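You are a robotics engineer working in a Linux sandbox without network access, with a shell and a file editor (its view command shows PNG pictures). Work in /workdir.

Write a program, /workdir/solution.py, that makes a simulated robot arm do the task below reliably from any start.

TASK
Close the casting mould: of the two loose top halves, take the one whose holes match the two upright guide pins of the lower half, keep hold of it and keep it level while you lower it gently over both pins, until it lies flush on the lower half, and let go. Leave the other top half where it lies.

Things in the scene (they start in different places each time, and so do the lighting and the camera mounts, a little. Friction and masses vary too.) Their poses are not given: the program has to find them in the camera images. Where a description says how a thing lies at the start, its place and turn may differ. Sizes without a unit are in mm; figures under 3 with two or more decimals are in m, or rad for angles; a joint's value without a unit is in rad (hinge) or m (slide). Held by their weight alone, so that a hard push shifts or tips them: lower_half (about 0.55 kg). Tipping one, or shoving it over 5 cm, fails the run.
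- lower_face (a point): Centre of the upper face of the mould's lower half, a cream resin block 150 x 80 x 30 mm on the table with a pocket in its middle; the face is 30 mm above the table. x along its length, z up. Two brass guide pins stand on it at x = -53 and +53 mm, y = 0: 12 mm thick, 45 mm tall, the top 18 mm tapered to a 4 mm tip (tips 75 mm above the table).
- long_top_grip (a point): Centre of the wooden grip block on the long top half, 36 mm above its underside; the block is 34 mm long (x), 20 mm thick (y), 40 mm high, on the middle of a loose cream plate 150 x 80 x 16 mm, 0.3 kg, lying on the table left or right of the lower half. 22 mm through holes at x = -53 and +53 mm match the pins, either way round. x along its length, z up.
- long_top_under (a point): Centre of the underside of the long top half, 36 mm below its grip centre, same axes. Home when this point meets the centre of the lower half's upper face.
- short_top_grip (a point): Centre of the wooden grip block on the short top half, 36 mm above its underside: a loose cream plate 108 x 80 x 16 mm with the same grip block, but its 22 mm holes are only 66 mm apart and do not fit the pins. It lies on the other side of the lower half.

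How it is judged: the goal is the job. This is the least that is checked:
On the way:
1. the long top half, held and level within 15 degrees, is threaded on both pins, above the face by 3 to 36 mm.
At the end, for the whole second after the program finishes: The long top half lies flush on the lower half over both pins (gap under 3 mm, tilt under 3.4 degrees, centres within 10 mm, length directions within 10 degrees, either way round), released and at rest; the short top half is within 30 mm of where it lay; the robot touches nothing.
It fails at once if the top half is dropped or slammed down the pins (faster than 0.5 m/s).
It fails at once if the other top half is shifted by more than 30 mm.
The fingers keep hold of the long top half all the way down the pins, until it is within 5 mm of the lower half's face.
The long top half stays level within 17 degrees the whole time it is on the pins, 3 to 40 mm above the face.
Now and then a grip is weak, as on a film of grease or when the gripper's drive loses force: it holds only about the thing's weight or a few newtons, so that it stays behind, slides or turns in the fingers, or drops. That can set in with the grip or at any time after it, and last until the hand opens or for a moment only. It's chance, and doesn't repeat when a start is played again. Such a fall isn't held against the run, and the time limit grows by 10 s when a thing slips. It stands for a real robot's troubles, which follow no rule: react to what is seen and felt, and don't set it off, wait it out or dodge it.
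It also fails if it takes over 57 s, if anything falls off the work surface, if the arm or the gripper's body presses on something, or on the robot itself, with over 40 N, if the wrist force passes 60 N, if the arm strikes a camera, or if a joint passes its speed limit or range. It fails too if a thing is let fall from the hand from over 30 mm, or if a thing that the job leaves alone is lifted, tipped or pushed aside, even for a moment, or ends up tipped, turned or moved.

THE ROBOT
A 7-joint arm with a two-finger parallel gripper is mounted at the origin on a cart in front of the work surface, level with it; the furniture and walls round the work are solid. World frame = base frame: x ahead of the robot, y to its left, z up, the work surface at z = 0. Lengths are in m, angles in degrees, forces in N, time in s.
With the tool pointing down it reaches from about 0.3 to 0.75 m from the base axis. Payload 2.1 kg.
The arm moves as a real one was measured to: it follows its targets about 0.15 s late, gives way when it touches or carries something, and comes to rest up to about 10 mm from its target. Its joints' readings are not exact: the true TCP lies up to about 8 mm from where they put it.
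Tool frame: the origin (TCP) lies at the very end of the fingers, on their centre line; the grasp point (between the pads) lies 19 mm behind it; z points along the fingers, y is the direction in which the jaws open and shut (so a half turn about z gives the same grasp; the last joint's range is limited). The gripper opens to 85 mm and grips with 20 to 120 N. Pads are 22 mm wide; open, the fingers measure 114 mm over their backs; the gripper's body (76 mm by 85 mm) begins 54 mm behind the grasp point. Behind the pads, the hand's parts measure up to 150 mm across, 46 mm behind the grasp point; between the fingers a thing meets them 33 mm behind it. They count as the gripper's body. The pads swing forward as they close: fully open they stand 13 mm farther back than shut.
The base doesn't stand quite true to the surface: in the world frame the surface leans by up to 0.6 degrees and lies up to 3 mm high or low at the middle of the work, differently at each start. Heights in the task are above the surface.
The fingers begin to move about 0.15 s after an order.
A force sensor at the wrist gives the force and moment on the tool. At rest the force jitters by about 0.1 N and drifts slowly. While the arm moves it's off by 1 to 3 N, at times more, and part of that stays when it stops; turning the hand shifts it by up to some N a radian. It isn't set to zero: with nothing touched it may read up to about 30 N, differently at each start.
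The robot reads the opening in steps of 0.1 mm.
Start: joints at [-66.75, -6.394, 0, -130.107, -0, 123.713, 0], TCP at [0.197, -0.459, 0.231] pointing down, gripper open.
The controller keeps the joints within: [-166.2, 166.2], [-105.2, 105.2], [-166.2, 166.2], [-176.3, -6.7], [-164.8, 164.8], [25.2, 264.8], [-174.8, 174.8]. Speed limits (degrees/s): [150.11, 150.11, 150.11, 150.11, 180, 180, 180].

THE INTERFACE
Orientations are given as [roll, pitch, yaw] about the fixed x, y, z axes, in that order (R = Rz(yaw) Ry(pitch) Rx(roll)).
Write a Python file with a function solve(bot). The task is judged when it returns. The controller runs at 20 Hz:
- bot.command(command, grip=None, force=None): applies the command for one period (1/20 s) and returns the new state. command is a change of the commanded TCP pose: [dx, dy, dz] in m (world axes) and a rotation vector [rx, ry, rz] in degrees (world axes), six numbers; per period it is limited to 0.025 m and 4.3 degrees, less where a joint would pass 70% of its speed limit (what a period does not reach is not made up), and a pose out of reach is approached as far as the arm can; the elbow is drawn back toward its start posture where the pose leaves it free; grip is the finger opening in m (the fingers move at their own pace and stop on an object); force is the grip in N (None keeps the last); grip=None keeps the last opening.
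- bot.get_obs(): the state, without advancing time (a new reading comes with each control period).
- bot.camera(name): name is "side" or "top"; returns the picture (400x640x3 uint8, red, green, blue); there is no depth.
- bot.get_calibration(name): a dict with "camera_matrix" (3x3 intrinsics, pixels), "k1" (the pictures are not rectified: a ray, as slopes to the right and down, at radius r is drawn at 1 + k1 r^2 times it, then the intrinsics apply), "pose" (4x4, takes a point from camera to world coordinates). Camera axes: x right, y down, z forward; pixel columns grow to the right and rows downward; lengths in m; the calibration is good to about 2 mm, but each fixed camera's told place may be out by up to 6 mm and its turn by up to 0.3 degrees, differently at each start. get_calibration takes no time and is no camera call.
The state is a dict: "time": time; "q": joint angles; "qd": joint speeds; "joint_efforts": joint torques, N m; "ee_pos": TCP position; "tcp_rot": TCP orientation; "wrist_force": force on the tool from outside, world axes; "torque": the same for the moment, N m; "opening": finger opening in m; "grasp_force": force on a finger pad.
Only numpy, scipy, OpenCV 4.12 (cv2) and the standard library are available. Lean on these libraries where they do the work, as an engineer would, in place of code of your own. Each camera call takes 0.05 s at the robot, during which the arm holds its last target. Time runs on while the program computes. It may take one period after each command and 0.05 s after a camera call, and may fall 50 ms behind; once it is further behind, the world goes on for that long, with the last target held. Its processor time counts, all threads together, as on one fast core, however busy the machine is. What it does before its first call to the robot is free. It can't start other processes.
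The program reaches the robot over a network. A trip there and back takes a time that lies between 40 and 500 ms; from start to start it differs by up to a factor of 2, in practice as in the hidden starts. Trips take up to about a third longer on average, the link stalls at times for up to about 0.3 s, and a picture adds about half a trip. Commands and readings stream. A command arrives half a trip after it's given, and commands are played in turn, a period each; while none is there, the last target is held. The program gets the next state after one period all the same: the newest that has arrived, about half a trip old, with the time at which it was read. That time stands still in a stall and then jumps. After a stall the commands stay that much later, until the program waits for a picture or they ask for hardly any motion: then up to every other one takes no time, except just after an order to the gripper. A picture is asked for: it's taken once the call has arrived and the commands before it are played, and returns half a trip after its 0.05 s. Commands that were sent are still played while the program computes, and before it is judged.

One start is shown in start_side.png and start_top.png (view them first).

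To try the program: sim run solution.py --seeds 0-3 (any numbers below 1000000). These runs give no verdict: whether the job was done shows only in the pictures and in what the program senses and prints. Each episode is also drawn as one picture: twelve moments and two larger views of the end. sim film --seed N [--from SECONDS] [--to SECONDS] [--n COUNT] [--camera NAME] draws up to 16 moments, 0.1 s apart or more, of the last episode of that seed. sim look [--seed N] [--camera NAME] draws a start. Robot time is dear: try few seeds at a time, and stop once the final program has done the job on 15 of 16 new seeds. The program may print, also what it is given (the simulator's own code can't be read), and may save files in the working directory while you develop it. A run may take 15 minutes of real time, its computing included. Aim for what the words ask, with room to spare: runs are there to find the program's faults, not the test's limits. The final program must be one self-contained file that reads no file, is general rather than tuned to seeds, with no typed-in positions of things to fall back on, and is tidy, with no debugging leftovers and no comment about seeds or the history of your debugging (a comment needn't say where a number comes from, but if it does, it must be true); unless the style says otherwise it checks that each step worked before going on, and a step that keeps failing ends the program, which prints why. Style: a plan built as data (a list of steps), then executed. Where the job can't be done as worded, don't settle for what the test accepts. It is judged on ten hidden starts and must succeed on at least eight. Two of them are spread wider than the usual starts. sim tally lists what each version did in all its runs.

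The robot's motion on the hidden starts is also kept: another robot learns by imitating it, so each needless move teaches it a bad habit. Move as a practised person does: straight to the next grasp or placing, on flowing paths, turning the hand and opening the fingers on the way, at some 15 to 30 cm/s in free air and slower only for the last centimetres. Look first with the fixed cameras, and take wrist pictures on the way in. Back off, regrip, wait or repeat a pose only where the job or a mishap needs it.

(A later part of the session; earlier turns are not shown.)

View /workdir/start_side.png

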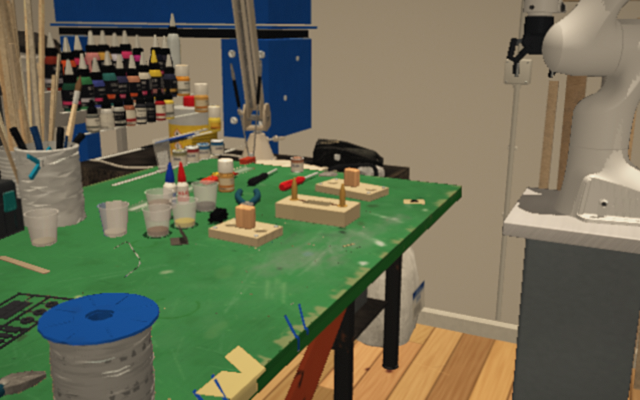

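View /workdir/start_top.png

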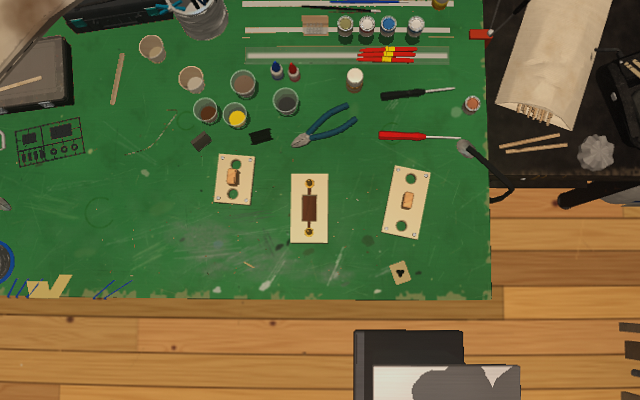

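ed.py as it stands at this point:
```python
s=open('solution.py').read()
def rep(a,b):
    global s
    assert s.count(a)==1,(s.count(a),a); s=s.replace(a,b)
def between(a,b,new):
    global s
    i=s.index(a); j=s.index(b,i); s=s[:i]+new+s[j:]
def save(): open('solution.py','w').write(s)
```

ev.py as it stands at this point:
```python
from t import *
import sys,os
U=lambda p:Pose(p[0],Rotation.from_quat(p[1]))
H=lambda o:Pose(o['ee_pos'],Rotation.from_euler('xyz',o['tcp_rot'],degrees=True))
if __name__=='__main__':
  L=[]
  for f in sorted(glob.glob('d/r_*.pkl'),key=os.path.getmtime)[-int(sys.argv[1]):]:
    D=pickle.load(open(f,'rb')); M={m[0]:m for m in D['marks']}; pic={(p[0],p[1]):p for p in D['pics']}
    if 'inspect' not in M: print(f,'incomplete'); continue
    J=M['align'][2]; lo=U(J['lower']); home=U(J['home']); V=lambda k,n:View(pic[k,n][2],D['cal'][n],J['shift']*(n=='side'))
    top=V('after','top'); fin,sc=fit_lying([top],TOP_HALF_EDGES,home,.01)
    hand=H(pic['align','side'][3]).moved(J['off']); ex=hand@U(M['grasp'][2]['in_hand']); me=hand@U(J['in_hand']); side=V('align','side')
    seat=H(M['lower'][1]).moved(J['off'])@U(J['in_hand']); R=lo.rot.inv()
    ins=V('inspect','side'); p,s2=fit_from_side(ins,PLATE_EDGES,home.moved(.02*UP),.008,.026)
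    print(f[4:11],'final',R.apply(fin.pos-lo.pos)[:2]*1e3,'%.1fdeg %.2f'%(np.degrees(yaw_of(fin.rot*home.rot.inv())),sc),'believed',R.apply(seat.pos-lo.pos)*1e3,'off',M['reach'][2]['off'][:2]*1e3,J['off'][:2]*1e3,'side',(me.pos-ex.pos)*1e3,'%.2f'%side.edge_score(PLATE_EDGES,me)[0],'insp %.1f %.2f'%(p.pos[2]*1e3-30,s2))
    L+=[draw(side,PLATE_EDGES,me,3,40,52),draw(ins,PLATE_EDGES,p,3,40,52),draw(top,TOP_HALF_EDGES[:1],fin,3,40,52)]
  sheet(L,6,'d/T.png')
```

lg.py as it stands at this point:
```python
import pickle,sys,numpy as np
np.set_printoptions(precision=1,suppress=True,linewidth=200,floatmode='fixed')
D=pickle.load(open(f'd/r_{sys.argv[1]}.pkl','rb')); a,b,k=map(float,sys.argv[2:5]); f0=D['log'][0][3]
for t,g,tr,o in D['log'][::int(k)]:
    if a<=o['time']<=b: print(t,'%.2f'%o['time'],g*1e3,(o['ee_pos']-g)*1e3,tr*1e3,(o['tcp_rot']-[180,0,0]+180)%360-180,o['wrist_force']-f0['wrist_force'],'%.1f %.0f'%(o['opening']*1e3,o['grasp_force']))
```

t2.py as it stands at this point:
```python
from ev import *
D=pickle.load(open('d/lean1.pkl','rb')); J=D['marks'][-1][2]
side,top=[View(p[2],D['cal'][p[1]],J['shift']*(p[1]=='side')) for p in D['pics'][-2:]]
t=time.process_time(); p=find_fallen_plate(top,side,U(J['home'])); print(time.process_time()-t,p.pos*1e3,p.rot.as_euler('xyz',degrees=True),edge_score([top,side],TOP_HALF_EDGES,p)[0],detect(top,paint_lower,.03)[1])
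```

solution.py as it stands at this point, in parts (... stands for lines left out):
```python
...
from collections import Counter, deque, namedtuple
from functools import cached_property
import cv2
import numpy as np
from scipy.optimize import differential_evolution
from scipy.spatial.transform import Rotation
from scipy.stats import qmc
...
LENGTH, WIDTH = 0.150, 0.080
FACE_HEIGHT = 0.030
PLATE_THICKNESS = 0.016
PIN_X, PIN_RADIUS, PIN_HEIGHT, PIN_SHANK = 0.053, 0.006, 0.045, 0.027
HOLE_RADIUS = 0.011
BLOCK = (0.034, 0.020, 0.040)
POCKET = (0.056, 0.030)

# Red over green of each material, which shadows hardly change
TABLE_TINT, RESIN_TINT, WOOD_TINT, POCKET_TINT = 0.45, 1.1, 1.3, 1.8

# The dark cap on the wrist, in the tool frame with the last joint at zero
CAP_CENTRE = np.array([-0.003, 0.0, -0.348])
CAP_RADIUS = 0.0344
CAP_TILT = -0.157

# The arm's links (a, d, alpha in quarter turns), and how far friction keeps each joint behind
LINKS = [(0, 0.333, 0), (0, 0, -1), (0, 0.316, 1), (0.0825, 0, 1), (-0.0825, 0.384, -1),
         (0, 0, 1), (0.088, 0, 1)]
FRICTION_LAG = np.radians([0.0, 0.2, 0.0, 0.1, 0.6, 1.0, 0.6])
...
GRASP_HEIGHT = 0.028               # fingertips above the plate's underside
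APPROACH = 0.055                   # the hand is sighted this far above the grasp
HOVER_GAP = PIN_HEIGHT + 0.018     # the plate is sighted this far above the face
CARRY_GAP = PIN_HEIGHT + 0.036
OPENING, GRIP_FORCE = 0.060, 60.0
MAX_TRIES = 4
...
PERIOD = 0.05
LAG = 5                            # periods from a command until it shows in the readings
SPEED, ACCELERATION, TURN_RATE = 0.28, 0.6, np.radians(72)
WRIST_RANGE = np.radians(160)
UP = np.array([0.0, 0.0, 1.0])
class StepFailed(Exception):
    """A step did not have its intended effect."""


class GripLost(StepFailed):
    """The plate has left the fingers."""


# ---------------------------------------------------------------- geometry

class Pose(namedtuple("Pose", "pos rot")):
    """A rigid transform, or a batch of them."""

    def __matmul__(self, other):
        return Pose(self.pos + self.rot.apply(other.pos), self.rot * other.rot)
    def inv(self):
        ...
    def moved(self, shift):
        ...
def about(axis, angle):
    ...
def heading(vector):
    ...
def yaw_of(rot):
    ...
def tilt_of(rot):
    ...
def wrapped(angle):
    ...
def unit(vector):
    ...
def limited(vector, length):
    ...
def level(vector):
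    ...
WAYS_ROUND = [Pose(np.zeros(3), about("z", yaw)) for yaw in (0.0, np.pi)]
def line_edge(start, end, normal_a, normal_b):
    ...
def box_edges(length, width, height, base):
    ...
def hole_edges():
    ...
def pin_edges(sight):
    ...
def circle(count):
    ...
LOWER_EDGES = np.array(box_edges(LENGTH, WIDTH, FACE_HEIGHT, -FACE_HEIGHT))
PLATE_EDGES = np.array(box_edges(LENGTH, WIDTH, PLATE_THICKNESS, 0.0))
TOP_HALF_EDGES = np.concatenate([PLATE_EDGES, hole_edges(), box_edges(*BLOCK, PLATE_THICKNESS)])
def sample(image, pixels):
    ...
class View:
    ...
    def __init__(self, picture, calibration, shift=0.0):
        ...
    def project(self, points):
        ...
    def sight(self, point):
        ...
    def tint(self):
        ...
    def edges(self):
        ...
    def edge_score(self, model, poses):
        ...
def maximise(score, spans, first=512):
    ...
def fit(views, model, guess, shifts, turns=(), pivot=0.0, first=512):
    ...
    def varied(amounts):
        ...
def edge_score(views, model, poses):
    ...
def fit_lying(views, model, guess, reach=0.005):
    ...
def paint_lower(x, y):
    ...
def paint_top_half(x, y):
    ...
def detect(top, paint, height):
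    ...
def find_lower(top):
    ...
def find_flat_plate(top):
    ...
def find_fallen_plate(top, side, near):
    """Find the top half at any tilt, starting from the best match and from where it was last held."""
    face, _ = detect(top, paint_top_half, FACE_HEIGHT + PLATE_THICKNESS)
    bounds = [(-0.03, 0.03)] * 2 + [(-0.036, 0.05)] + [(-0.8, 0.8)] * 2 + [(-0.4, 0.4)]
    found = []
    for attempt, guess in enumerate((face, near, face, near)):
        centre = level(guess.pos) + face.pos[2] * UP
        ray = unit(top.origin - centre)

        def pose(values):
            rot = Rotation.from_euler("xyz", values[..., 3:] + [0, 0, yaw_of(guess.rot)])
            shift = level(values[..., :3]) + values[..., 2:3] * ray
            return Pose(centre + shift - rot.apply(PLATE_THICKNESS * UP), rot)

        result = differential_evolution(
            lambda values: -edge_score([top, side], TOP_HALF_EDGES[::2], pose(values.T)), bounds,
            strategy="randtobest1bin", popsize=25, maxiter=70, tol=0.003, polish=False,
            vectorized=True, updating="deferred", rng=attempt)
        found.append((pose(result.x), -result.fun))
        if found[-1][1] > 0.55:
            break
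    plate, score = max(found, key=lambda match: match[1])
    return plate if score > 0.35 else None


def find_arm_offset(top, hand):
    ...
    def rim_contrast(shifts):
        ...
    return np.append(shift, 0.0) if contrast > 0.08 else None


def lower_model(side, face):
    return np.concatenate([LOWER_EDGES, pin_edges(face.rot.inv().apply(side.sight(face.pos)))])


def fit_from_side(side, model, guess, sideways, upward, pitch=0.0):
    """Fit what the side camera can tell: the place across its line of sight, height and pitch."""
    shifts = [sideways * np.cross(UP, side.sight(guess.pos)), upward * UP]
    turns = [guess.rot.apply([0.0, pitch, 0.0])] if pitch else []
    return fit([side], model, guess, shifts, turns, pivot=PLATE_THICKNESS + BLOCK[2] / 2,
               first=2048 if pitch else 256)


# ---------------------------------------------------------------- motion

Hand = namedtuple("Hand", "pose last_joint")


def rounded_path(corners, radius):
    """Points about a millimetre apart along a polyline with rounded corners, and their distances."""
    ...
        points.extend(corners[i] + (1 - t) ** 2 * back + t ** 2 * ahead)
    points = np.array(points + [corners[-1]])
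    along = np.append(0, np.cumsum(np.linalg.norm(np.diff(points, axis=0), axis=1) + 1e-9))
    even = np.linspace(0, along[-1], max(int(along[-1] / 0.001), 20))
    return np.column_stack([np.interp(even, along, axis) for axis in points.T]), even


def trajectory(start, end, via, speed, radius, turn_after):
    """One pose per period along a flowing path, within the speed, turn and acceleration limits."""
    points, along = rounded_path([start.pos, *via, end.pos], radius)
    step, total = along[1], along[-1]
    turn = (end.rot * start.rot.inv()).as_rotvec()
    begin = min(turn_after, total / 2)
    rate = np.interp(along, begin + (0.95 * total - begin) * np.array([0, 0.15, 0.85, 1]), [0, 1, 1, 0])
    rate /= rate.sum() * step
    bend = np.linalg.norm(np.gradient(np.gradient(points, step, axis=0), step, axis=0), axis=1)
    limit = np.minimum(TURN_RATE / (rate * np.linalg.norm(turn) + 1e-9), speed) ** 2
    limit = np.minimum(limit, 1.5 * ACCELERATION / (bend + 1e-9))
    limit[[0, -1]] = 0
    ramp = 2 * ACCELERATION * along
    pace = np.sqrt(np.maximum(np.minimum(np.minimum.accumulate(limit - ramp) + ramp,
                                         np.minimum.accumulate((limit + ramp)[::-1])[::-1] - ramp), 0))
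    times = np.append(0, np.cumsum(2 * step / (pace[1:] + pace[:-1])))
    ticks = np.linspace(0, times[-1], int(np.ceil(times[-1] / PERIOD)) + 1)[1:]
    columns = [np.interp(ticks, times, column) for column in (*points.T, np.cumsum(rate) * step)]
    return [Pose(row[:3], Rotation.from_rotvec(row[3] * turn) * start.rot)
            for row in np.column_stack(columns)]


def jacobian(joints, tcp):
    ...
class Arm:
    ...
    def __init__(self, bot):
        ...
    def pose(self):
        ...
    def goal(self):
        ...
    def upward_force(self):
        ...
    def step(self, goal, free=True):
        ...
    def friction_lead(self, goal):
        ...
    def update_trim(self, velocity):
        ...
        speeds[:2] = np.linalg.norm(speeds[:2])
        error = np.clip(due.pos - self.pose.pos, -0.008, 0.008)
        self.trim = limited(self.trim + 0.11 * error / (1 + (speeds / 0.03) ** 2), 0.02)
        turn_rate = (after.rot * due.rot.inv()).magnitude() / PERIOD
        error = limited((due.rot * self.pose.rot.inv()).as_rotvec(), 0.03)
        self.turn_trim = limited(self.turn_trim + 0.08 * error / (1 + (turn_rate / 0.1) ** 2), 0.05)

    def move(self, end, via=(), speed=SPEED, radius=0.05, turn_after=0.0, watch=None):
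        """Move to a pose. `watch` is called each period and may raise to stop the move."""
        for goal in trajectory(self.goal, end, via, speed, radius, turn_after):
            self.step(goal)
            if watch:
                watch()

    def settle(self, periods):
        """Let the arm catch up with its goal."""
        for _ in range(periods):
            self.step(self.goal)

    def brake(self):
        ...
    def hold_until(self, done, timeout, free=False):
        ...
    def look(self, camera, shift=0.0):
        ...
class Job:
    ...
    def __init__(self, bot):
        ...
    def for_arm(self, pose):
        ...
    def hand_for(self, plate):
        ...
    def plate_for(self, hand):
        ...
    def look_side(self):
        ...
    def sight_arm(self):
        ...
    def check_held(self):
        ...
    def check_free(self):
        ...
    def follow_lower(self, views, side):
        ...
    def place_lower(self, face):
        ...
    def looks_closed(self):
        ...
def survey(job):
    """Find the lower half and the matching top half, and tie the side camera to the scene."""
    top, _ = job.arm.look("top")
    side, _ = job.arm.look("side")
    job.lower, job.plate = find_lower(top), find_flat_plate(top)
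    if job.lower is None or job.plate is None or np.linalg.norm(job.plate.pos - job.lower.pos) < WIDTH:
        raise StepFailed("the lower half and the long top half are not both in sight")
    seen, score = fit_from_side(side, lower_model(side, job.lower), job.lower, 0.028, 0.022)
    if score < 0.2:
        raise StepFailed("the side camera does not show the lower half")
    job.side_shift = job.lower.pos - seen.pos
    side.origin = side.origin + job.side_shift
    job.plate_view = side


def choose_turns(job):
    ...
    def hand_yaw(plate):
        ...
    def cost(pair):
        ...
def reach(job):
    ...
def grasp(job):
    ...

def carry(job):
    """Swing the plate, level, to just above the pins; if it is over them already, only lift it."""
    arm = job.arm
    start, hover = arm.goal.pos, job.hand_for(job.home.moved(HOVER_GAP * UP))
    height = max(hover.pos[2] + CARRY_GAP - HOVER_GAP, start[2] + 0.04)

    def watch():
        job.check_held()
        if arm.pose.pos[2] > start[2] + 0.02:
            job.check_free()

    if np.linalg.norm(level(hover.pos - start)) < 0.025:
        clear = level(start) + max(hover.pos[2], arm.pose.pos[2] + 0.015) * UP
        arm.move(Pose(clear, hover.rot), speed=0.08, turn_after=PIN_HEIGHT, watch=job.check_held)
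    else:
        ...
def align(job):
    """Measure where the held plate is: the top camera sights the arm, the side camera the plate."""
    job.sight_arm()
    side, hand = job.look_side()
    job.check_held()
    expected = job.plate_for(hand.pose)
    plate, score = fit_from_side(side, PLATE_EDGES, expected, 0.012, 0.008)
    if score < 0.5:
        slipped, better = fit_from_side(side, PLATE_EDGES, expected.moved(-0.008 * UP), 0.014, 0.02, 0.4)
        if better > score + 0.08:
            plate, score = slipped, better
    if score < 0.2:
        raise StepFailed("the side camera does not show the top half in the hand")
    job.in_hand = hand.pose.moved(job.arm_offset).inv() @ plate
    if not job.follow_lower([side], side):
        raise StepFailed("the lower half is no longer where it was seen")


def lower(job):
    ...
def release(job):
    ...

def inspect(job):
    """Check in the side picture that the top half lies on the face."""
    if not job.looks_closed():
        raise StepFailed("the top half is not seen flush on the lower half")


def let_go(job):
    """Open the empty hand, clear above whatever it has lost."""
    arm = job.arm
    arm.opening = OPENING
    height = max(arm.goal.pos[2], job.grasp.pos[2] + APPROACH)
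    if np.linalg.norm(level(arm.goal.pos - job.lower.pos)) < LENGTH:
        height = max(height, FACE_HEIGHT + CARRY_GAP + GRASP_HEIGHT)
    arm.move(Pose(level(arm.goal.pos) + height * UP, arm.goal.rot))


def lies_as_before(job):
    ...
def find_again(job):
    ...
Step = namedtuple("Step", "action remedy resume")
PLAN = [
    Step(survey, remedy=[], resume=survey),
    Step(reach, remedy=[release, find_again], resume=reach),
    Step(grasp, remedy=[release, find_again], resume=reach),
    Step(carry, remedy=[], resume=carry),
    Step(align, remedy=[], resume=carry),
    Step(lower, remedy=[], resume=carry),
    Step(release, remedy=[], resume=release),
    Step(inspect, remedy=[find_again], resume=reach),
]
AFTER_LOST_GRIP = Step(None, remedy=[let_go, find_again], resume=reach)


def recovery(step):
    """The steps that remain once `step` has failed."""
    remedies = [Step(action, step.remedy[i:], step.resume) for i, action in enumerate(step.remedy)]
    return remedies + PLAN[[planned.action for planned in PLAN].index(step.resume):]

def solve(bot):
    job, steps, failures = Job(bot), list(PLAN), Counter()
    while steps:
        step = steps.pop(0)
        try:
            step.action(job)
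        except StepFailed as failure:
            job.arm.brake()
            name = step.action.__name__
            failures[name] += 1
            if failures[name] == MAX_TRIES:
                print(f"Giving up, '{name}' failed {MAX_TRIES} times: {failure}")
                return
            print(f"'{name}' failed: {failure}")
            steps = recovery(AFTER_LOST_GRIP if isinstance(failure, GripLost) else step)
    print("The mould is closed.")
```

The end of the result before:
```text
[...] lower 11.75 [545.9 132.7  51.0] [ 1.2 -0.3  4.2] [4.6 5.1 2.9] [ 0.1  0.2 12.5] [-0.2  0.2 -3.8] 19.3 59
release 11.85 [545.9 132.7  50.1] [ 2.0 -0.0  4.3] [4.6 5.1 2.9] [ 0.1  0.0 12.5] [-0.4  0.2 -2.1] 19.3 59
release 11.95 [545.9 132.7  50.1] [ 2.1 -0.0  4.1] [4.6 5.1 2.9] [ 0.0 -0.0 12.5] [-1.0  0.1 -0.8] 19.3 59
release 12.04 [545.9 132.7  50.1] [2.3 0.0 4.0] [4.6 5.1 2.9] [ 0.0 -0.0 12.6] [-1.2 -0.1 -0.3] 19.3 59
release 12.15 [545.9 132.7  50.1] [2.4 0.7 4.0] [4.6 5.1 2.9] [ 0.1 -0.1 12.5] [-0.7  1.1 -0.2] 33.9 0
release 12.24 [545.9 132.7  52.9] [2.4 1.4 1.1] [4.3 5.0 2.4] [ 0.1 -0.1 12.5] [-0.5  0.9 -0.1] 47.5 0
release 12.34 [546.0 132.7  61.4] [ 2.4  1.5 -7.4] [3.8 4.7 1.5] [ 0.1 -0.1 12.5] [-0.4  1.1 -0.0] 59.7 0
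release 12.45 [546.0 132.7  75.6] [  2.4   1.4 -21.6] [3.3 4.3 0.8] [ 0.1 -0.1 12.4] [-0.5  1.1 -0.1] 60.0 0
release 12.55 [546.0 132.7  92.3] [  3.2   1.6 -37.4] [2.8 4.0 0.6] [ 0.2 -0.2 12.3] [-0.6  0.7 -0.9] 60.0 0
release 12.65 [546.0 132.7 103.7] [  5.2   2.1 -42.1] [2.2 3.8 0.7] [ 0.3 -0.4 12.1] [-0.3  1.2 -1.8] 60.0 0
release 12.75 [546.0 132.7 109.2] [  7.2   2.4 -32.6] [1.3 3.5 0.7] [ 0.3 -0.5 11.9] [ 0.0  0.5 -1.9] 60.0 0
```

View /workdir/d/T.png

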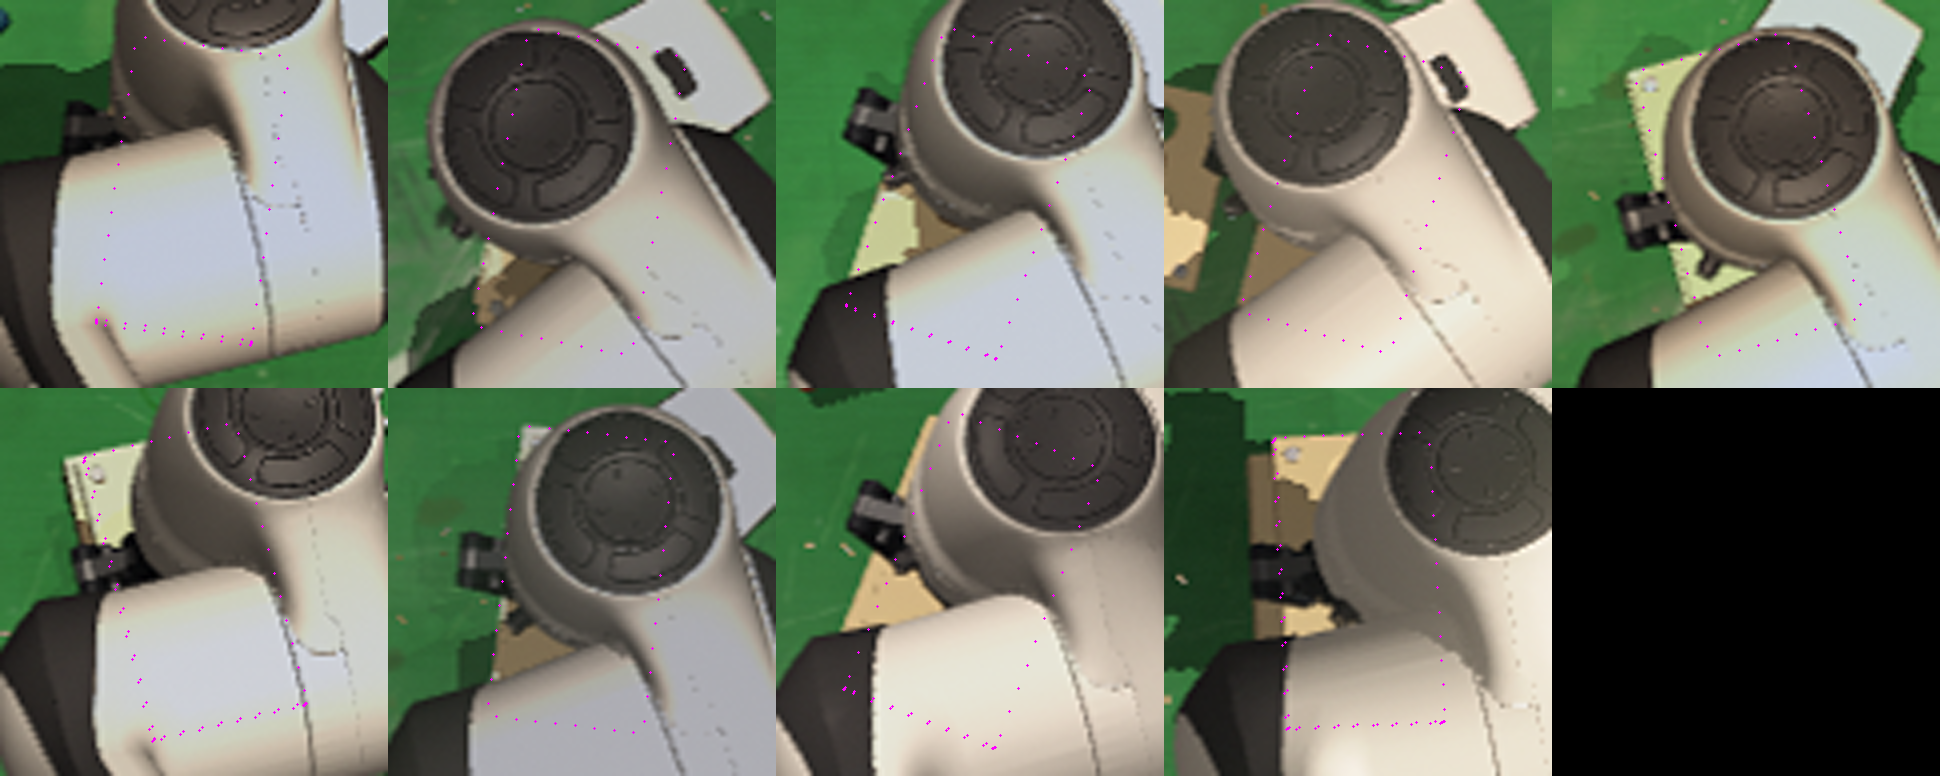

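```bash
cd /workdir; cat > e2.py <<'E'
from ed import *
rep('[-0.003, 0.0, -0.348]','[0.0038, 0.002, -0.350]')
between('def fit_from_side','# ---------------------------------------------------------------- motion','''def fit_from_side(side, model, guess, sideways, upward):
    """Fit what the side camera can tell: the place across its line of sight, and the height."""
    shifts = [sideways * np.cross(UP, side.sight(guess.pos)), upward * UP]
    return fit([side], model, guess, shifts)


def fit_held_plate(side, expected):
    """Fit the freedoms that the pads leave the plate: along its length, up and down, and pitch."""
    along, across, _ = expected.rot.apply(np.eye(3))
    plate, score = fit([side], PLATE_EDGES, expected, [0.012 * along, 0.008 * UP], first=256)
    slipped, better = fit([side], PLATE_EDGES, expected.moved(-0.01 * UP), [0.01 * along, 0.016 * UP],
                          [0.3 * across], pivot=PLATE_THICKNESS + BLOCK[2] / 2, first=1024)
    return (slipped, better) if better > score + 0.08 else (plate, score)


''')
between('    expected = job.plate_for','    if score < 0.2','''    plate, score = fit_held_plate(side, job.plate_for(hand.pose))
''')
rep('''# ---------------------------------------------------------------- geometry''','''class GripWeak(StepFailed):
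    """The fingers still have the plate, but have lost much of their force."""


# ---------------------------------------------------------------- geometry''')
rep('''
    def watch():
        job.check_held()
''','''    grip = deque([GRIP_FORCE], maxlen=4)

    def watch():
        job.check_held()
        grip.append(arm.state["grasp_force"])
        if max(grip) < GRIP_FORCE / 2 and np.linalg.norm(level(hover.pos - arm.goal.pos)) > WIDTH:
            raise GripWeak("the grip has gone weak")
''')
rep('''def let_go(job):''','''def put_back(job):
    """Set the plate down where it was picked up; having slid, it may touch down early."""
    arm = job.arm
    spot = job.for_arm(job.grasp)

    def touched():
        job.check_held()
        return arm.upward_force - job.free_force > 3

    above = spot.moved(0.025 * UP)
    height = max(arm.goal.pos[2], above.pos[2])
    arm.move(above, [level(spot.pos) + height * UP], speed=0.2, turn_before=0.04, watch=touched)
    arm.move(spot, speed=0.04, watch=touched)


def let_go(job):''')
rep('''def trajectory(start, end, via, speed, radius, turn_after):
    """One pose per period along a flowing path, within the speed, turn and acceleration limits."""''','''def trajectory(start, end, via, speed=SPEED, radius=0.05, turn_after=0.0, turn_before=0.0):
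    """One pose per period along a flowing path, within the speed, turn and acceleration limits.

    The hand does not turn within `turn_after` of the start or `turn_before` of the end.
    """''')
between('    begin = min(turn_after','    rate /=','''    begin, finish = min(turn_after, 0.5 * total), total - np.clip(turn_before, 0.05 * total, 0.4 * total)
    rate = np.interp(along, begin + (finish - begin) * np.array([0, 0.15, 0.85, 1]), [0, 1, 1, 0])
''')
between('    def move(self','    def settle','''    def move(self, end, via=(), watch=None, **style):
        """Move to a pose. `watch` is called each period and ends the move by returning True or raising."""
        for goal in trajectory(self.goal, end, via, **style):
            self.step(goal)
            if watch and watch():
                break

''')
rep('''AFTER_LOST_GRIP = Step(None, remedy=[let_go, find_again], resume=reach)
''','''
# Trouble with the grip has the same remedy in whichever step it turns up.
GRIP_TROUBLE = {
    GripLost: Step(None, remedy=[let_go, find_again], resume=reach),
    GripWeak: Step(None, remedy=[put_back, release, find_again], resume=reach),
}
''')
rep('AFTER_LOST_GRIP if isinstance(failure, GripLost) else step','GRIP_TROUBLE.get(type(failure), step)')
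save()
E
python3 e2.py
sed -i '/global AFTER_LOST_GRIP/d; s/AFTER_LOST_GRIP=ws(AFTER_LOST_GRIP)/GRIP_TROUBLE.update({k:ws(v) for k,v in GRIP_TROUBLE.items()})/; s/^DROP=None/DROP=WEAK=None/' harness.txt
sed -i 's/^        if s.drop: s.drop-=1; grip=.026/&\n        if WEAK and WEAK(s): force=20/' harness.txt
inj(){ (cat solution.py harness.txt; echo "$2") > dev.py; sim run dev.py --seeds $1 | grep -v '^1 run'; }
near='DROP=lambda s:s.tag=="carry" and np.linalg.norm(level(s.job.arm.goal.pos-s.job.lower.pos))<'
inj 12 "${near}.12"; inj 13 "${near}.05"; inj 14 'DROP=lambda s:s.tag=="lower" and s.n>10'; inj 15 'WEAK=lambda s:len(s.D["marks"])<5 and (s.tag=="put_back" or s.tag=="carry" and s.n>8)'; python3 ev.py 4
```

```text
seed 12: ran (24.14 s, 1.08 s of it while the program computed)
  peaks (forces smoothed over 0.04 s; joint_speed as a share of its limit): {'wrist_N': 13.12, 'joint_speed': 0.33}
  printed:
    'carry' failed: the top half slipped out of the fingers
    The mould is closed.
    survey@0.8 reach@3.7 grasp@5.1 carry@7.0 let_go@7.3 find_again@11.3 reach@14.0 grasp@15.4 carry@16.9 align@17.2 lower@19.4 release@20.4 inspect@20.5
    id 0.33175
seed 12 drawn, picture: /workdir/pics/film_18_12.png
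seed 13: ran (23.14 s, 1.02 s of it while the program computed)
  peaks (forces smoothed over 0.04 s; joint_speed as a share of its limit): {'wrist_N': 6.53, 'joint_speed': 0.29}
  printed:
    'carry' failed: the top half slipped out of the fingers
    The mould is closed.
    survey@0.7 reach@4.0 grasp@5.4 carry@7.2 let_go@7.6 find_again@11.1 reach@13.2 grasp@14.6 carry@16.1 align@16.4 lower@18.5 release@19.5 inspect@19.6
    id 0.36794
seed 13 drawn, picture: /workdir/pics/film_19_13.png
seed 14: ran (24.14 s, 0.83 s of it while the program computed)
  peaks (forces smoothed over 0.04 s; joint_speed as a share of its limit): {'wrist_N': 11.74, 'joint_speed': 0.46}
  printed:
    'lower' failed: the top half slipped out of the fingers
    The mould is closed.
    survey@0.7 reach@4.8 grasp@6.2 carry@8.2 align@8.5 lower@9.5 let_go@10.2 find_again@12.8 reach@14.7 grasp@16.1 carry@17.3 align@17.6 lower@19.7 release@20.6 inspect@20.8
    id 0.32975
seed 14 drawn, picture: /workdir/pics/film_20_14.png
seed 15: ran (15.05 s, 0.49 s of it while the program computed)
  peaks (forces smoothed over 0.04 s; joint_speed as a share of its limit): {'wrist_N': 6.71, 'joint_speed': 0.4}
  printed:
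    The mould is closed.
    survey@0.8 reach@4.7 grasp@6.0 carry@8.1 align@8.4 lower@10.5 release@11.4 inspect@11.6
    id 0.33735
seed 15 drawn, picture: /workdir/pics/film_21_15.png
1.16.1
0.33175 final [-3.9 -0.4] 0.2deg 0.80 believed [-2.  -3.5 -0.7] off [-6.3  1.4] [-4.9  0.2] side [ 3.5 -1.   0.6] 0.49 insp -1.4 0.42
0.36794 final [-2.3 -1.9] 0.3deg 0.81 believed [-2.8 -2.9  1.7] off [-1.9  1. ] [-1.5  0.1] side [-0.5  0.1 -5.8] 0.45 insp 0.3 0.34
0.32975 final [4.  0.3] -0.5deg 0.77 believed [ 1.3 -0.2  0.2] off [-4.8  5.9] [-5.7  5.2] side [0.6 0.2 1.4] 0.65 insp 0.1 0.42
0.33735 final [4.3 1.5] 0.4deg 0.80 believed [0.9 1.3 1.2] off [-5.5 -1.8] [-4.6  2.1] side [-2.7  1.   0.1] 0.36 insp 1.4 0.33
```

```bash
cd /workdir; cat > t3.py <<'E'
from ev import *
L=[]
for i in sys.argv[1:]:
    D=pickle.load(open(f'd/r_{i}.pkl','rb')); J=[m for m in D['marks'] if m[0]=='find_again'][0][2]; pic={(p[0],p[1]):p for p in D['pics']}
    p=U(J['plate']); print(p.pos*1e3,p.rot.as_euler('xyz',degrees=True),(J['lower'][0]-D['marks'][0][2]['lower'][0])*1e3)
    for n in('top','side'):
        v=View(pic['find_again',n][2],D['cal'][n],J['shift']*(n=='side')); L.append(draw(v,TOP_HALF_EDGES,p,3,50,52)); print(v.edge_score(TOP_HALF_EDGES,p)[0])
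sheet(L,6,'d/S.png'); cv2.imwrite('d/S.png',np.vstack([cv2.imread('d/S.png'),cv2.imread('d/T.png')]))
E
python3 t3.py 0.33175 0.36794 0.32975; python3 lg.py 0.33735 6 10.8 4; python3 lg.py 0.32975 15.8 20 3
```

View /workdir/d/S.png

```text
1.16.1
[541.5 263.5  -0.8] [ -3.   -0.1 -15.5] [1.5 5.3 0. ]
0.8846193247777785
0.356234624780415
[515.5 165.9   4.7] [ 0.5 -3.6  0.1] [-1.  2.  0.]
0.9652539779168091
0.3811154278255573
[554.  179.6  28.5] [-0.4 -2.3 17.2] [0. 0. 0.]
0.8361399587198689
0.43072727312416564
carry 6.15 [421.4 376.1  34.6] [ 2.5  1.9 -7.1] [0.6 2.9 0.4] [  0.3  -0.6 -45.5] [-1.0 -0.6  3.4] 19.2 60
carry 6.36 [421.4 376.1  64.1] [  2.7   2.5 -35.4] [-0.5  2.0  0.5] [  0.2  -0.1 -45.7] [-0.2  0.3 -4.3] 19.2 59
carry 6.55 [424.0 373.9 110.9] [  0.1   4.2 -64.7] [-1.5  1.0  0.7] [ -0.1   0.5 -45.5] [-0.9  0.5 -5.9] 19.2 59
carry 6.75 [444.3 357.0 135.6] [-16.5  19.4 -37.8] [-2.8  0.4  0.7] [  0.1  -0.0 -44.6] [-1.3  1.2 -2.9] 19.2 59
carry 6.96 [484.1 323.8 138.2] [-42.5  32.4  -2.1] [-3.1  0.4  0.7] [  0.2  -0.9 -41.8] [-3.0  2.7 -1.2] 19.2 59
carry 7.15 [526.7 288.3 138.2] [-52.1  28.4  -2.3] [-3.1  0.5  0.6] [ -0.3  -1.2 -37.9] [-0.9  0.4 -4.6] 19.2 59
carry 7.36 [569.4 252.7 138.2] [-49.9  23.5  -5.1] [-3.1  0.5  1.8] [ -0.4  -1.4 -32.6] [ 0.5 -0.5 -3.8] 19.2 59
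carry 7.56 [610.9 218.1 138.0] [-50.3  24.4  -3.0] [-3.1  0.5  3.8] [ -0.5  -1.7 -27.3] [-1.0  0.3 -3.3] 19.2 59
carry 7.75 [637.0 196.3 130.1] [-37.7  12.3   7.2] [-3.1  0.6  4.5] [ -0.7  -1.9 -22.8] [-0.4 -0.4 -2.7] 19.2 59
carry 7.96 [641.2 192.8 120.2] [-11.7  -7.1  10.8] [-3.1  0.7  4.9] [ -0.7  -1.9 -20.7] [ 0.2 -1.2 -3.8] 19.2 59
lower 8.44 [642.1 190.3 119.4] [-2.2 -1.1  1.0] [-2.6  1.5  5.0] [ -0.1  -1.3 -20.1] [-0.5 -0.0 -3.5] 19.2 59
lower 8.64 [642.9 188.0 112.5] [-2.9  0.7  7.8] [-2.1  3.0  4.9] [ -0.0  -1.2 -20.1] [-0.7  0.6 -3.1] 19.2 59
lower 8.84 [643.0 187.8 105.0] [-4.0 -2.4  9.5] [-1.5  3.6  4.8] [ -0.2  -0.7 -20.3] [-0.6 -0.0 -3.3] 19.2 59
lower 9.03 [643.0 187.8 102.0] [-6.2 -2.3  3.6] [0.4 4.6 4.9] [ -0.4   0.0 -20.5] [-0.5 -0.2 -3.9] 19.2 59
lower 9.24 [643.0 187.8  93.7] [-4.6 -1.1  8.3] [2.7 5.3 5.1] [ -0.4   0.1 -20.6] [-0.6 -0.0 -3.3] 19.2 59
lower 9.44 [643.0 187.8  83.7] [-2.9 -0.5 12.6] [4.2 5.7 5.2] [ -0.3  -0.0 -20.8] [-0.6  0.2 -3.7] 19.2 59
lower 9.64 [643.0 187.8  73.7] [-1.5 -0.2 10.6] [5.2 5.8 5.2] [ -0.2  -0.1 -20.8] [-1.2  0.1 -3.4] 19.2 59
lower 9.83 [643.0 187.8  64.2] [-0.3  0.1 10.5] [5.2 5.8 5.2] [ -0.1  -0.2 -20.9] [-0.3 -0.1 -3.5] 19.2 59
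lower 10.03 [643.0 187.8  58.1] [0.0 0.4 7.5] [5.2 5.8 5.2] [ -0.1  -0.3 -21.0] [-0.0  0.1 -3.5] 19.2 59
lower 10.23 [643.0 187.8  54.4] [0.2 0.5 4.5] [5.2 5.8 5.2] [ -0.1  -0.3 -21.0] [-1.7 -0.3 -2.1] 19.2 59
lower 10.44 [643.0 187.8  50.8] [1.2 0.8 7.6] [5.2 5.8 5.2] [  0.0  -0.5 -21.1] [-1.2  0.2 -0.7] 19.2 59
release 10.63 [643.0 187.8  49.9] [2.0 0.9 8.1] [5.2 5.8 5.2] [  0.1  -0.6 -21.1] [-1.5  0.3  2.0] 19.2 60
grasp 15.92 [557.6 173.6  56.5] [0.1 0.3 0.9] [3.7 0.5 2.1] [-0.4 -2.4 17.3] [ 0.2  0.2 -0.3] 43.1 0
grasp 16.07 [557.6 173.6  56.5] [0.5 0.3 1.0] [3.6 0.4 1.9] [-0.4 -2.5 17.3] [-2.4  3.7  3.4] 20.5 3
carry 16.22 [557.6 173.6  59.3] [ 1.0  0.4 -1.5] [3.5 0.4 1.7] [-0.5 -2.5 17.3] [-0.1  0.4 -0.2] 19.3 60
carry 16.37 [557.6 173.6  70.3] [  1.0   0.4 -12.5] [3.2 0.3 1.3] [-0.6 -2.6 17.3] [-0.3  0.4  0.9] 19.3 60
carry 16.52 [557.6 173.6  81.8] [  1.4   0.3 -23.4] [2.8 0.2 1.2] [-0.6 -2.6 17.3] [-0.0  0.2 -4.1] 19.3 60
carry 16.67 [557.6 173.6  93.3] [  2.7  -0.2 -28.0] [2.3 0.1 1.5] [-0.7 -2.6 17.3] [ 0.4  0.2 -4.5] 19.3 60
carry 16.82 [557.6 173.6 104.8] [  3.2  -0.5 -25.6] [1.3 0.2 1.8] [-0.8 -2.5 17.3] [-0.6  0.4 -3.4] 19.3 60
carry 16.97 [557.6 173.6 116.2] [  3.0  -1.3 -22.3] [0.3 0.5 1.9] [-1.0 -2.1 17.2] [ 0.1  0.2 -3.2] 19.3 60
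carry 17.12 [557.6 173.6 122.4] [  2.3  -1.6 -15.9] [-0.6  0.9  2.0] [-0.9 -1.3 16.9] [-0.1  0.0 -3.2] 19.3 60
carry 17.27 [557.6 173.6 122.4] [ 1.9 -1.5 -6.2] [-1.3  1.4  2.1] [-0.7 -0.7 16.6] [ 0.0  0.3 -2.7] 19.3 60
lower 17.73 [558.9 177.2 119.7] [-2.1 -4.0 -1.3] [-1.3  1.7  3.1] [-0.5 -0.3 16.5] [ 0.3  0.2 -3.6] 19.3 60
lower 17.88 [559.1 177.6 116.5] [-1.4 -2.5  2.5] [-1.1  1.8  4.3] [-0.5 -0.6 16.6] [-0.5  0.0 -3.6] 19.3 60
lower 18.03 [559.1 177.7 109.4] [0.2 0.2 9.5] [-1.1  1.8  4.6] [-0.4 -1.2 16.7] [ 0.6  0.2 -3.3] 19.3 60
lower 18.18 [559.1 177.7 101.9] [-1.9 -0.8 13.0] [-1.0  1.7  4.6] [-0.4 -1.2 16.7] [ 0.3  0.0 -3.0] 19.3 60
lower 18.33 [559.1 177.7  94.4] [-3.8 -2.1 13.1] [-0.4  2.1  4.5] [-0.4 -1.3 16.6] [-0.2 -0.3 -3.6] 19.3 60
lower 18.48 [559.1 177.7  86.9] [-3.7 -2.1 12.3] [0.8 2.7 4.5] [-0.4 -1.4 16.6] [ 0.3  0.0 -3.7] 19.3 60
lower 18.63 [559.1 177.7  79.4] [-2.6 -1.6 12.1] [1.9 3.4 4.5] [-0.3 -1.6 16.6] [ 0.1  0.6 -3.3] 19.3 60
lower 18.78 [559.1 177.7  71.9] [-1.6 -1.0 12.3] [2.4 3.7 4.5] [-0.3 -1.7 16.6] [ 0.4  0.3 -3.3] 19.3 60
lower 18.93 [559.1 177.7  64.9] [-0.9 -0.5 11.9] [2.4 3.7 4.5] [-0.2 -1.8 16.6] [ 0.5  0.1 -4.1] 19.3 60
lower 19.08 [559.1 177.7  60.1] [-0.7 -0.4  9.3] [2.4 3.7 4.5] [-0.2 -1.8 16.6] [ 0.2 -0.1 -3.9] 19.3 60
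lower 19.23 [559.1 177.7  57.0] [-0.6 -0.3  6.1] [2.4 3.7 4.5] [-0.2 -1.8 16.6] [ 0.3 -0.2 -3.7] 19.3 60
lower 19.38 [559.1 177.7  54.3] [-0.4 -0.2  5.0] [2.4 3.7 4.5] [-0.2 -1.8 16.6] [ 0.2 -0.1 -3.7] 19.3 60
lower 19.53 [559.1 177.7  51.6] [0.4 0.1 6.9] [2.4 3.7 4.5] [-0.2 -2.0 16.6] [-0.3 -0.0 -1.5] 19.3 60
lower 19.68 [559.1 177.7  48.9] [1.1 0.3 9.3] [2.4 3.7 4.5] [-0.2 -2.2 16.6] [-0.6  0.0  0.4] 19.3 60
release 19.83 [559.1 177.7  48.9] [1.8 0.5 9.0] [2.4 3.7 4.5] [-0.2 -2.3 16.6] [-1.0 -0.0  3.0] 19.3 61
release 19.98 [559.1 177.7  48.9] [1.6 0.5 8.0] [2.4 3.7 4.5] [-0.2 -2.3 16.6] [0.2 0.0 0.3] 28.9 0
```

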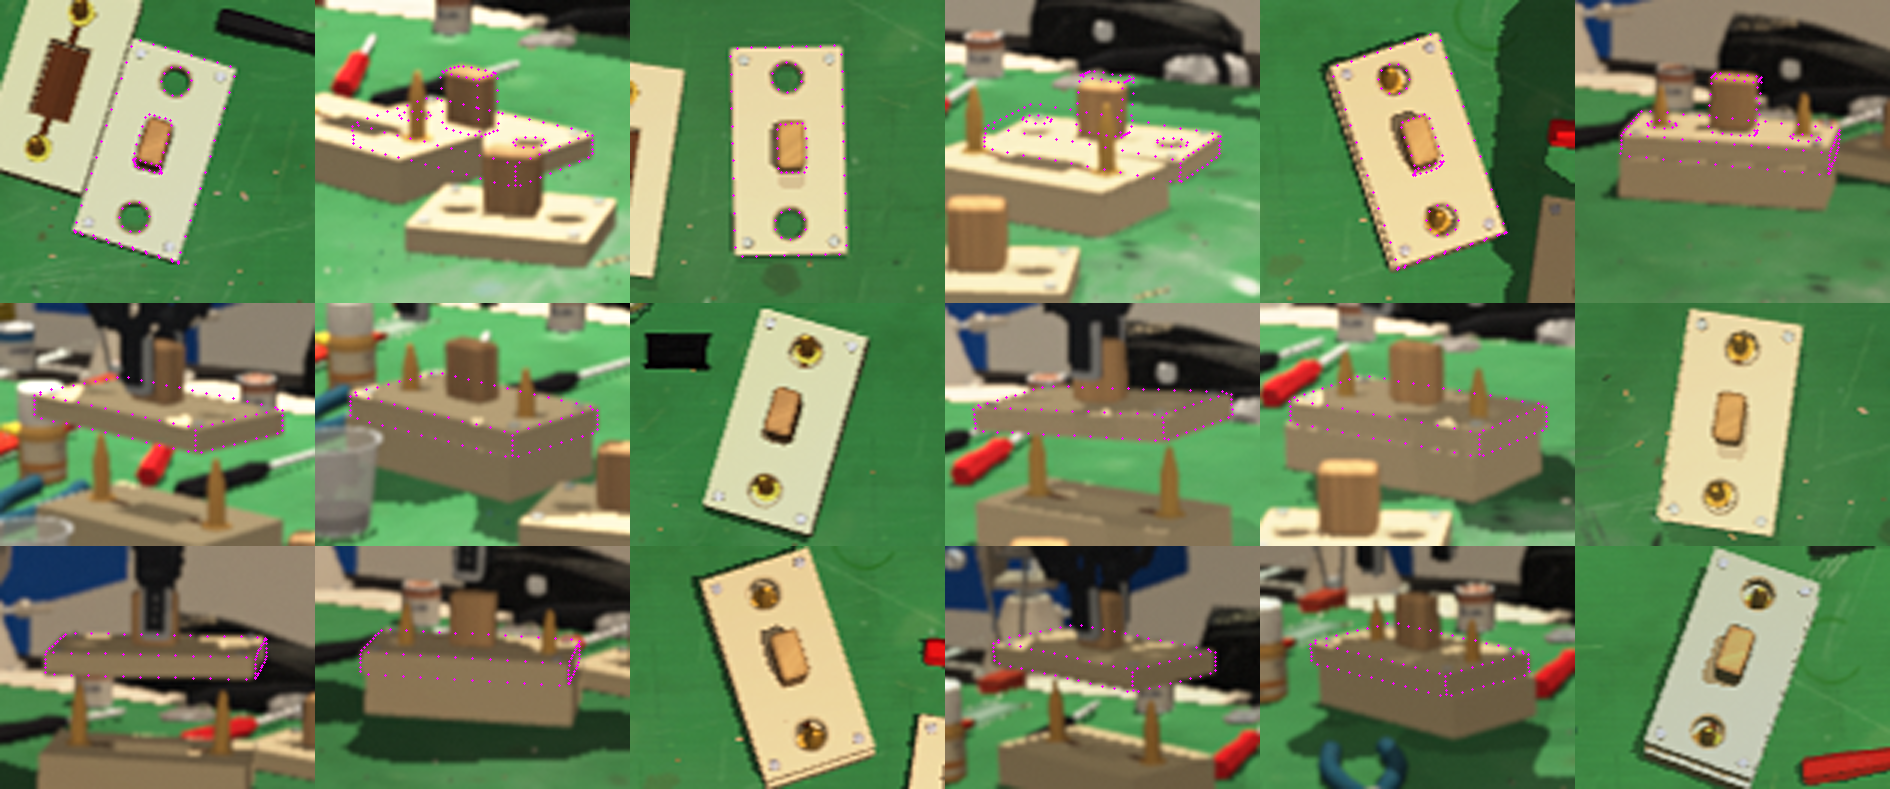

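```bash
cd /workdir; cat > e3.py <<'E'
from ed import *
rep('''    return plate if score > 0.35 else None
''','''    if score < 0.35:
        return None
    for support in (0.0, FACE_HEIGHT):
        if tilt_of(plate.rot) < np.radians(6) and abs(plate.pos[2] - support) < 0.007:
            flat = Pose(level(plate.pos) + support * UP, about("z", yaw_of(plate.rot)))
            return fit_lying([top], TOP_HALF_EDGES, flat)[0]
    return plate
''')
between('''    if score < 0.2:
        raise StepFailed("the side camera does not show the top half''','    if not job.follow_lower','''    if score > 0.2:
        job.in_hand = hand.pose.moved(job.arm_offset).inv() @ plate
    plate = job.plate_for(hand.pose)
    if plate.pos[2] - PIN_X * np.sin(tilt_of(plate.rot)) < FACE_HEIGHT + PIN_HEIGHT + 0.002:
        raise StepFailed("the top half hangs too low to clear the pins")
''')
rep('''    """Measure where the held plate is: the top camera sights the arm, the side camera the plate."""''','''    """Measure where the held plate is: the top camera sights the arm, the side camera the plate.

    Where a picture is too unclear, the estimate from the grasp stands.
    """''')
save()
E
python3 e3.py
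cat > t4.py <<'E'
from ev import *
for f in sorted(glob.glob('d/r_*.pkl'),key=os.path.getmtime)+['d/lean1.pkl']:
    D=pickle.load(open(f,'rb')); M={m[0]:m for m in D['marks']}; pic={(p[0],p[1]):p for p in D['pics']}
    J=M['align'][2]; lo=U(J['lower']); home=U(J['home']); V=lambda k,n:View(pic[k,n][2],D['cal'][n],J['shift']*(n=='side'))
    s=V('align','side'); m=lower_model(s,lo); out='%.2f %.2f %.1f|'%(s.edge_score(m,lo)[0],fit_lying([s],m,lo,.012)[1],np.linalg.norm(lo.pos-M['survey'][2]['lower'][0])*1e3)
    for k in('inspect','survey'):
      for mod in(PLATE_EDGES,TOP_HALF_EDGES):
        p,c=fit_from_side(V(k,'side'),mod,home.moved(.02*UP),.008,.026); c2=fit_from_side(V(k,'side'),mod,home.moved(.03*UP),.008,.016)[1]; out+=' %5.1f %.2f (%.2f)'%(p.pos[2]*1e3-30,c,c2)
    print(out,'hover gap %.1f'%((H(pic['align','side'][3])@U(J['in_hand'])).pos[2]*1e3-75))
E
python3 t4.py
sed -i 's/^        if WEAK and WEAK(s): force=20//; s/o=s.b.command(c,grip,force); /o=dict(s.b.command(c,grip,force)); o["grasp_force"]*=.3 if WEAK and WEAK(s) else 1; /' harness.txt
inj(){ (cat solution.py harness.txt; echo "$2") > dev.py; sim run dev.py --seeds $1 | grep -v '^1 run'; }
inj 16 'WEAK=lambda s:len(s.D["marks"])<5 and (s.tag=="put_back" or s.tag=="carry" and s.n>11)'
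inj 17 '_i=Job.__init__
def _j(s,b): _i(s,b); s.aim_offsets.appendleft(.014)
Job.__init__=_j'
inj 18 'DROP=lambda s:s.tag=="carry" and np.linalg.norm(level(s.job.arm.goal.pos-s.job.lower.pos))<.085'
```

```text
1.16.1
0.71 0.72 0.0|  -0.7 0.42 (0.23)  -0.6 0.31 (0.16)  -0.8 0.35 (0.25)  -0.4 0.28 (0.14) hover gap 24.1
0.68 0.68 0.0|   0.7 0.42 (0.15)   0.7 0.35 (0.10)  -0.5 0.35 (0.28)  -0.1 0.20 (0.13) hover gap 22.8
0.58 0.59 0.0|  -1.9 0.37 (0.17)  -2.1 0.30 (0.08)   0.0 0.27 (0.26)   0.1 0.22 (0.18) hover gap 10.7
0.67 0.67 0.0|  -0.2 0.38 (0.18)   0.3 0.36 (0.09)   0.2 0.32 (0.20)   0.4 0.24 (0.13) hover gap 15.4
0.65 0.67 0.0|  -1.2 0.54 (0.21)  -1.1 0.44 (0.08)  -2.2 0.35 (0.19)  -2.4 0.20 (0.14) hover gap 18.2
0.62 0.63 0.0|  -0.6 0.40 (0.21)  -0.2 0.37 (0.13)  -0.8 0.39 (0.29)  -1.7 0.25 (0.22) hover gap 19.5
0.65 0.66 0.0|   1.7 0.45 (0.25)   2.3 0.35 (0.09)  -0.9 0.37 (0.27)  -1.2 0.22 (0.16) hover gap 21.4
0.73 0.73 0.0|  -0.7 0.48 (0.24)  -0.7 0.45 (0.16)   7.6 0.23 (0.17)   7.6 0.11 (0.11) hover gap 20.0
0.67 0.68 0.0|   0.9 0.37 (0.26)   0.9 0.32 (0.17)  -0.8 0.28 (0.21)  -0.7 0.21 (0.15) hover gap 16.8
0.63 0.63 8.2|  -1.4 0.42 (0.30)  -1.0 0.38 (0.17)  -0.5 0.32 (0.13)  -0.6 0.18 (0.15) hover gap 13.3
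0.63 0.64 2.2|   0.3 0.34 (0.18)   1.6 0.31 (0.10)  -0.0 0.33 (0.23)   0.5 0.20 (0.17) hover gap 8.7
0.66 0.66 0.0|   0.1 0.42 (0.20)   0.2 0.35 (0.11)  -0.1 0.36 (0.23)  -2.3 0.22 (0.19) hover gap 15.5
0.61 0.63 0.0|   1.4 0.33 (0.15)   1.6 0.28 (0.14)  -0.2 0.32 (0.19)   0.1 0.23 (0.15) hover gap 18.1
-0.01 0.04 0.0|  34.2 0.21 (0.22)   6.5 0.11 (0.11)  -0.9 0.37 (0.27)  -1.0 0.22 (0.16) hover gap 22.8
seed 16: ran (19.32 s, 0.47 s of it while the program computed)
  peaks (forces smoothed over 0.04 s; joint_speed as a share of its limit): {'wrist_N': 9.6, 'joint_speed': 0.29}
  printed:
    'carry' failed: the grip has gone weak
    The mould is closed.
    survey@0.8 reach@3.9 grasp@5.3 carry@6.0 put_back@7.8 release@8.8 find_again@9.0 reach@9.4 grasp@10.8 carry@12.4 align@12.8 lower@14.7 release@15.7 inspect@15.9
    id 0.33584
seed 16 drawn, picture: /workdir/pics/film_22_16.png
seed 17: ran (21.32 s, 0.47 s of it while the program computed)
  peaks (forces smoothed over 0.04 s; joint_speed as a share of its limit): {'wrist_N': 10.23, 'joint_speed': 0.36}
  printed:
    'carry' failed: the grip has gone weak
    'put_back' failed: the top half slipped out of the fingers
    'lower' failed: the top half is blocked 44 mm above the face
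    The mould is closed.
    survey@0.8 reach@4.6 grasp@6.0 carry@6.5 put_back@6.7 let_go@6.8 find_again@7.0 reach@7.6 grasp@9.0 carry@11.0 align@11.3 lower@12.8 carry@13.5 align@13.8 lower@16.7 release@17.8 inspect@18.1
    id 0.35393
seed 17 drawn, picture: /workdir/pics/film_23_17.png
seed 18: ran (46.52 s, 4.13 s of it while the program computed)
  peaks (forces smoothed over 0.04 s; joint_speed as a share of its limit): {'wrist_N': 14.07, 'joint_speed': 0.51}
  printed:
    'carry' failed: the top half slipped out of the fingers
    'grasp' failed: the fingers did not close firmly on the grip block
    'grasp' failed: the fingers did not close firmly on the grip block
    'grasp' failed: the fingers did not close firmly on the grip block
    Giving up, 'grasp' failed 4 times: the fingers did not close firmly on the grip block
    survey@0.8 reach@5.2 grasp@6.5 carry@8.8 let_go@9.2 find_again@12.5 reach@14.5 grasp@16.7 release@17.8 find_again@21.3 reach@23.3 grasp@25.5 release@26.6 find_again@30.2 reach@32.1 grasp@34.4 release@35.5 find_again@38.8 reach@40.8 grasp@43.0
    id 0.31930
seed 18 drawn, picture: /workdir/pics/film_24_18.png
```

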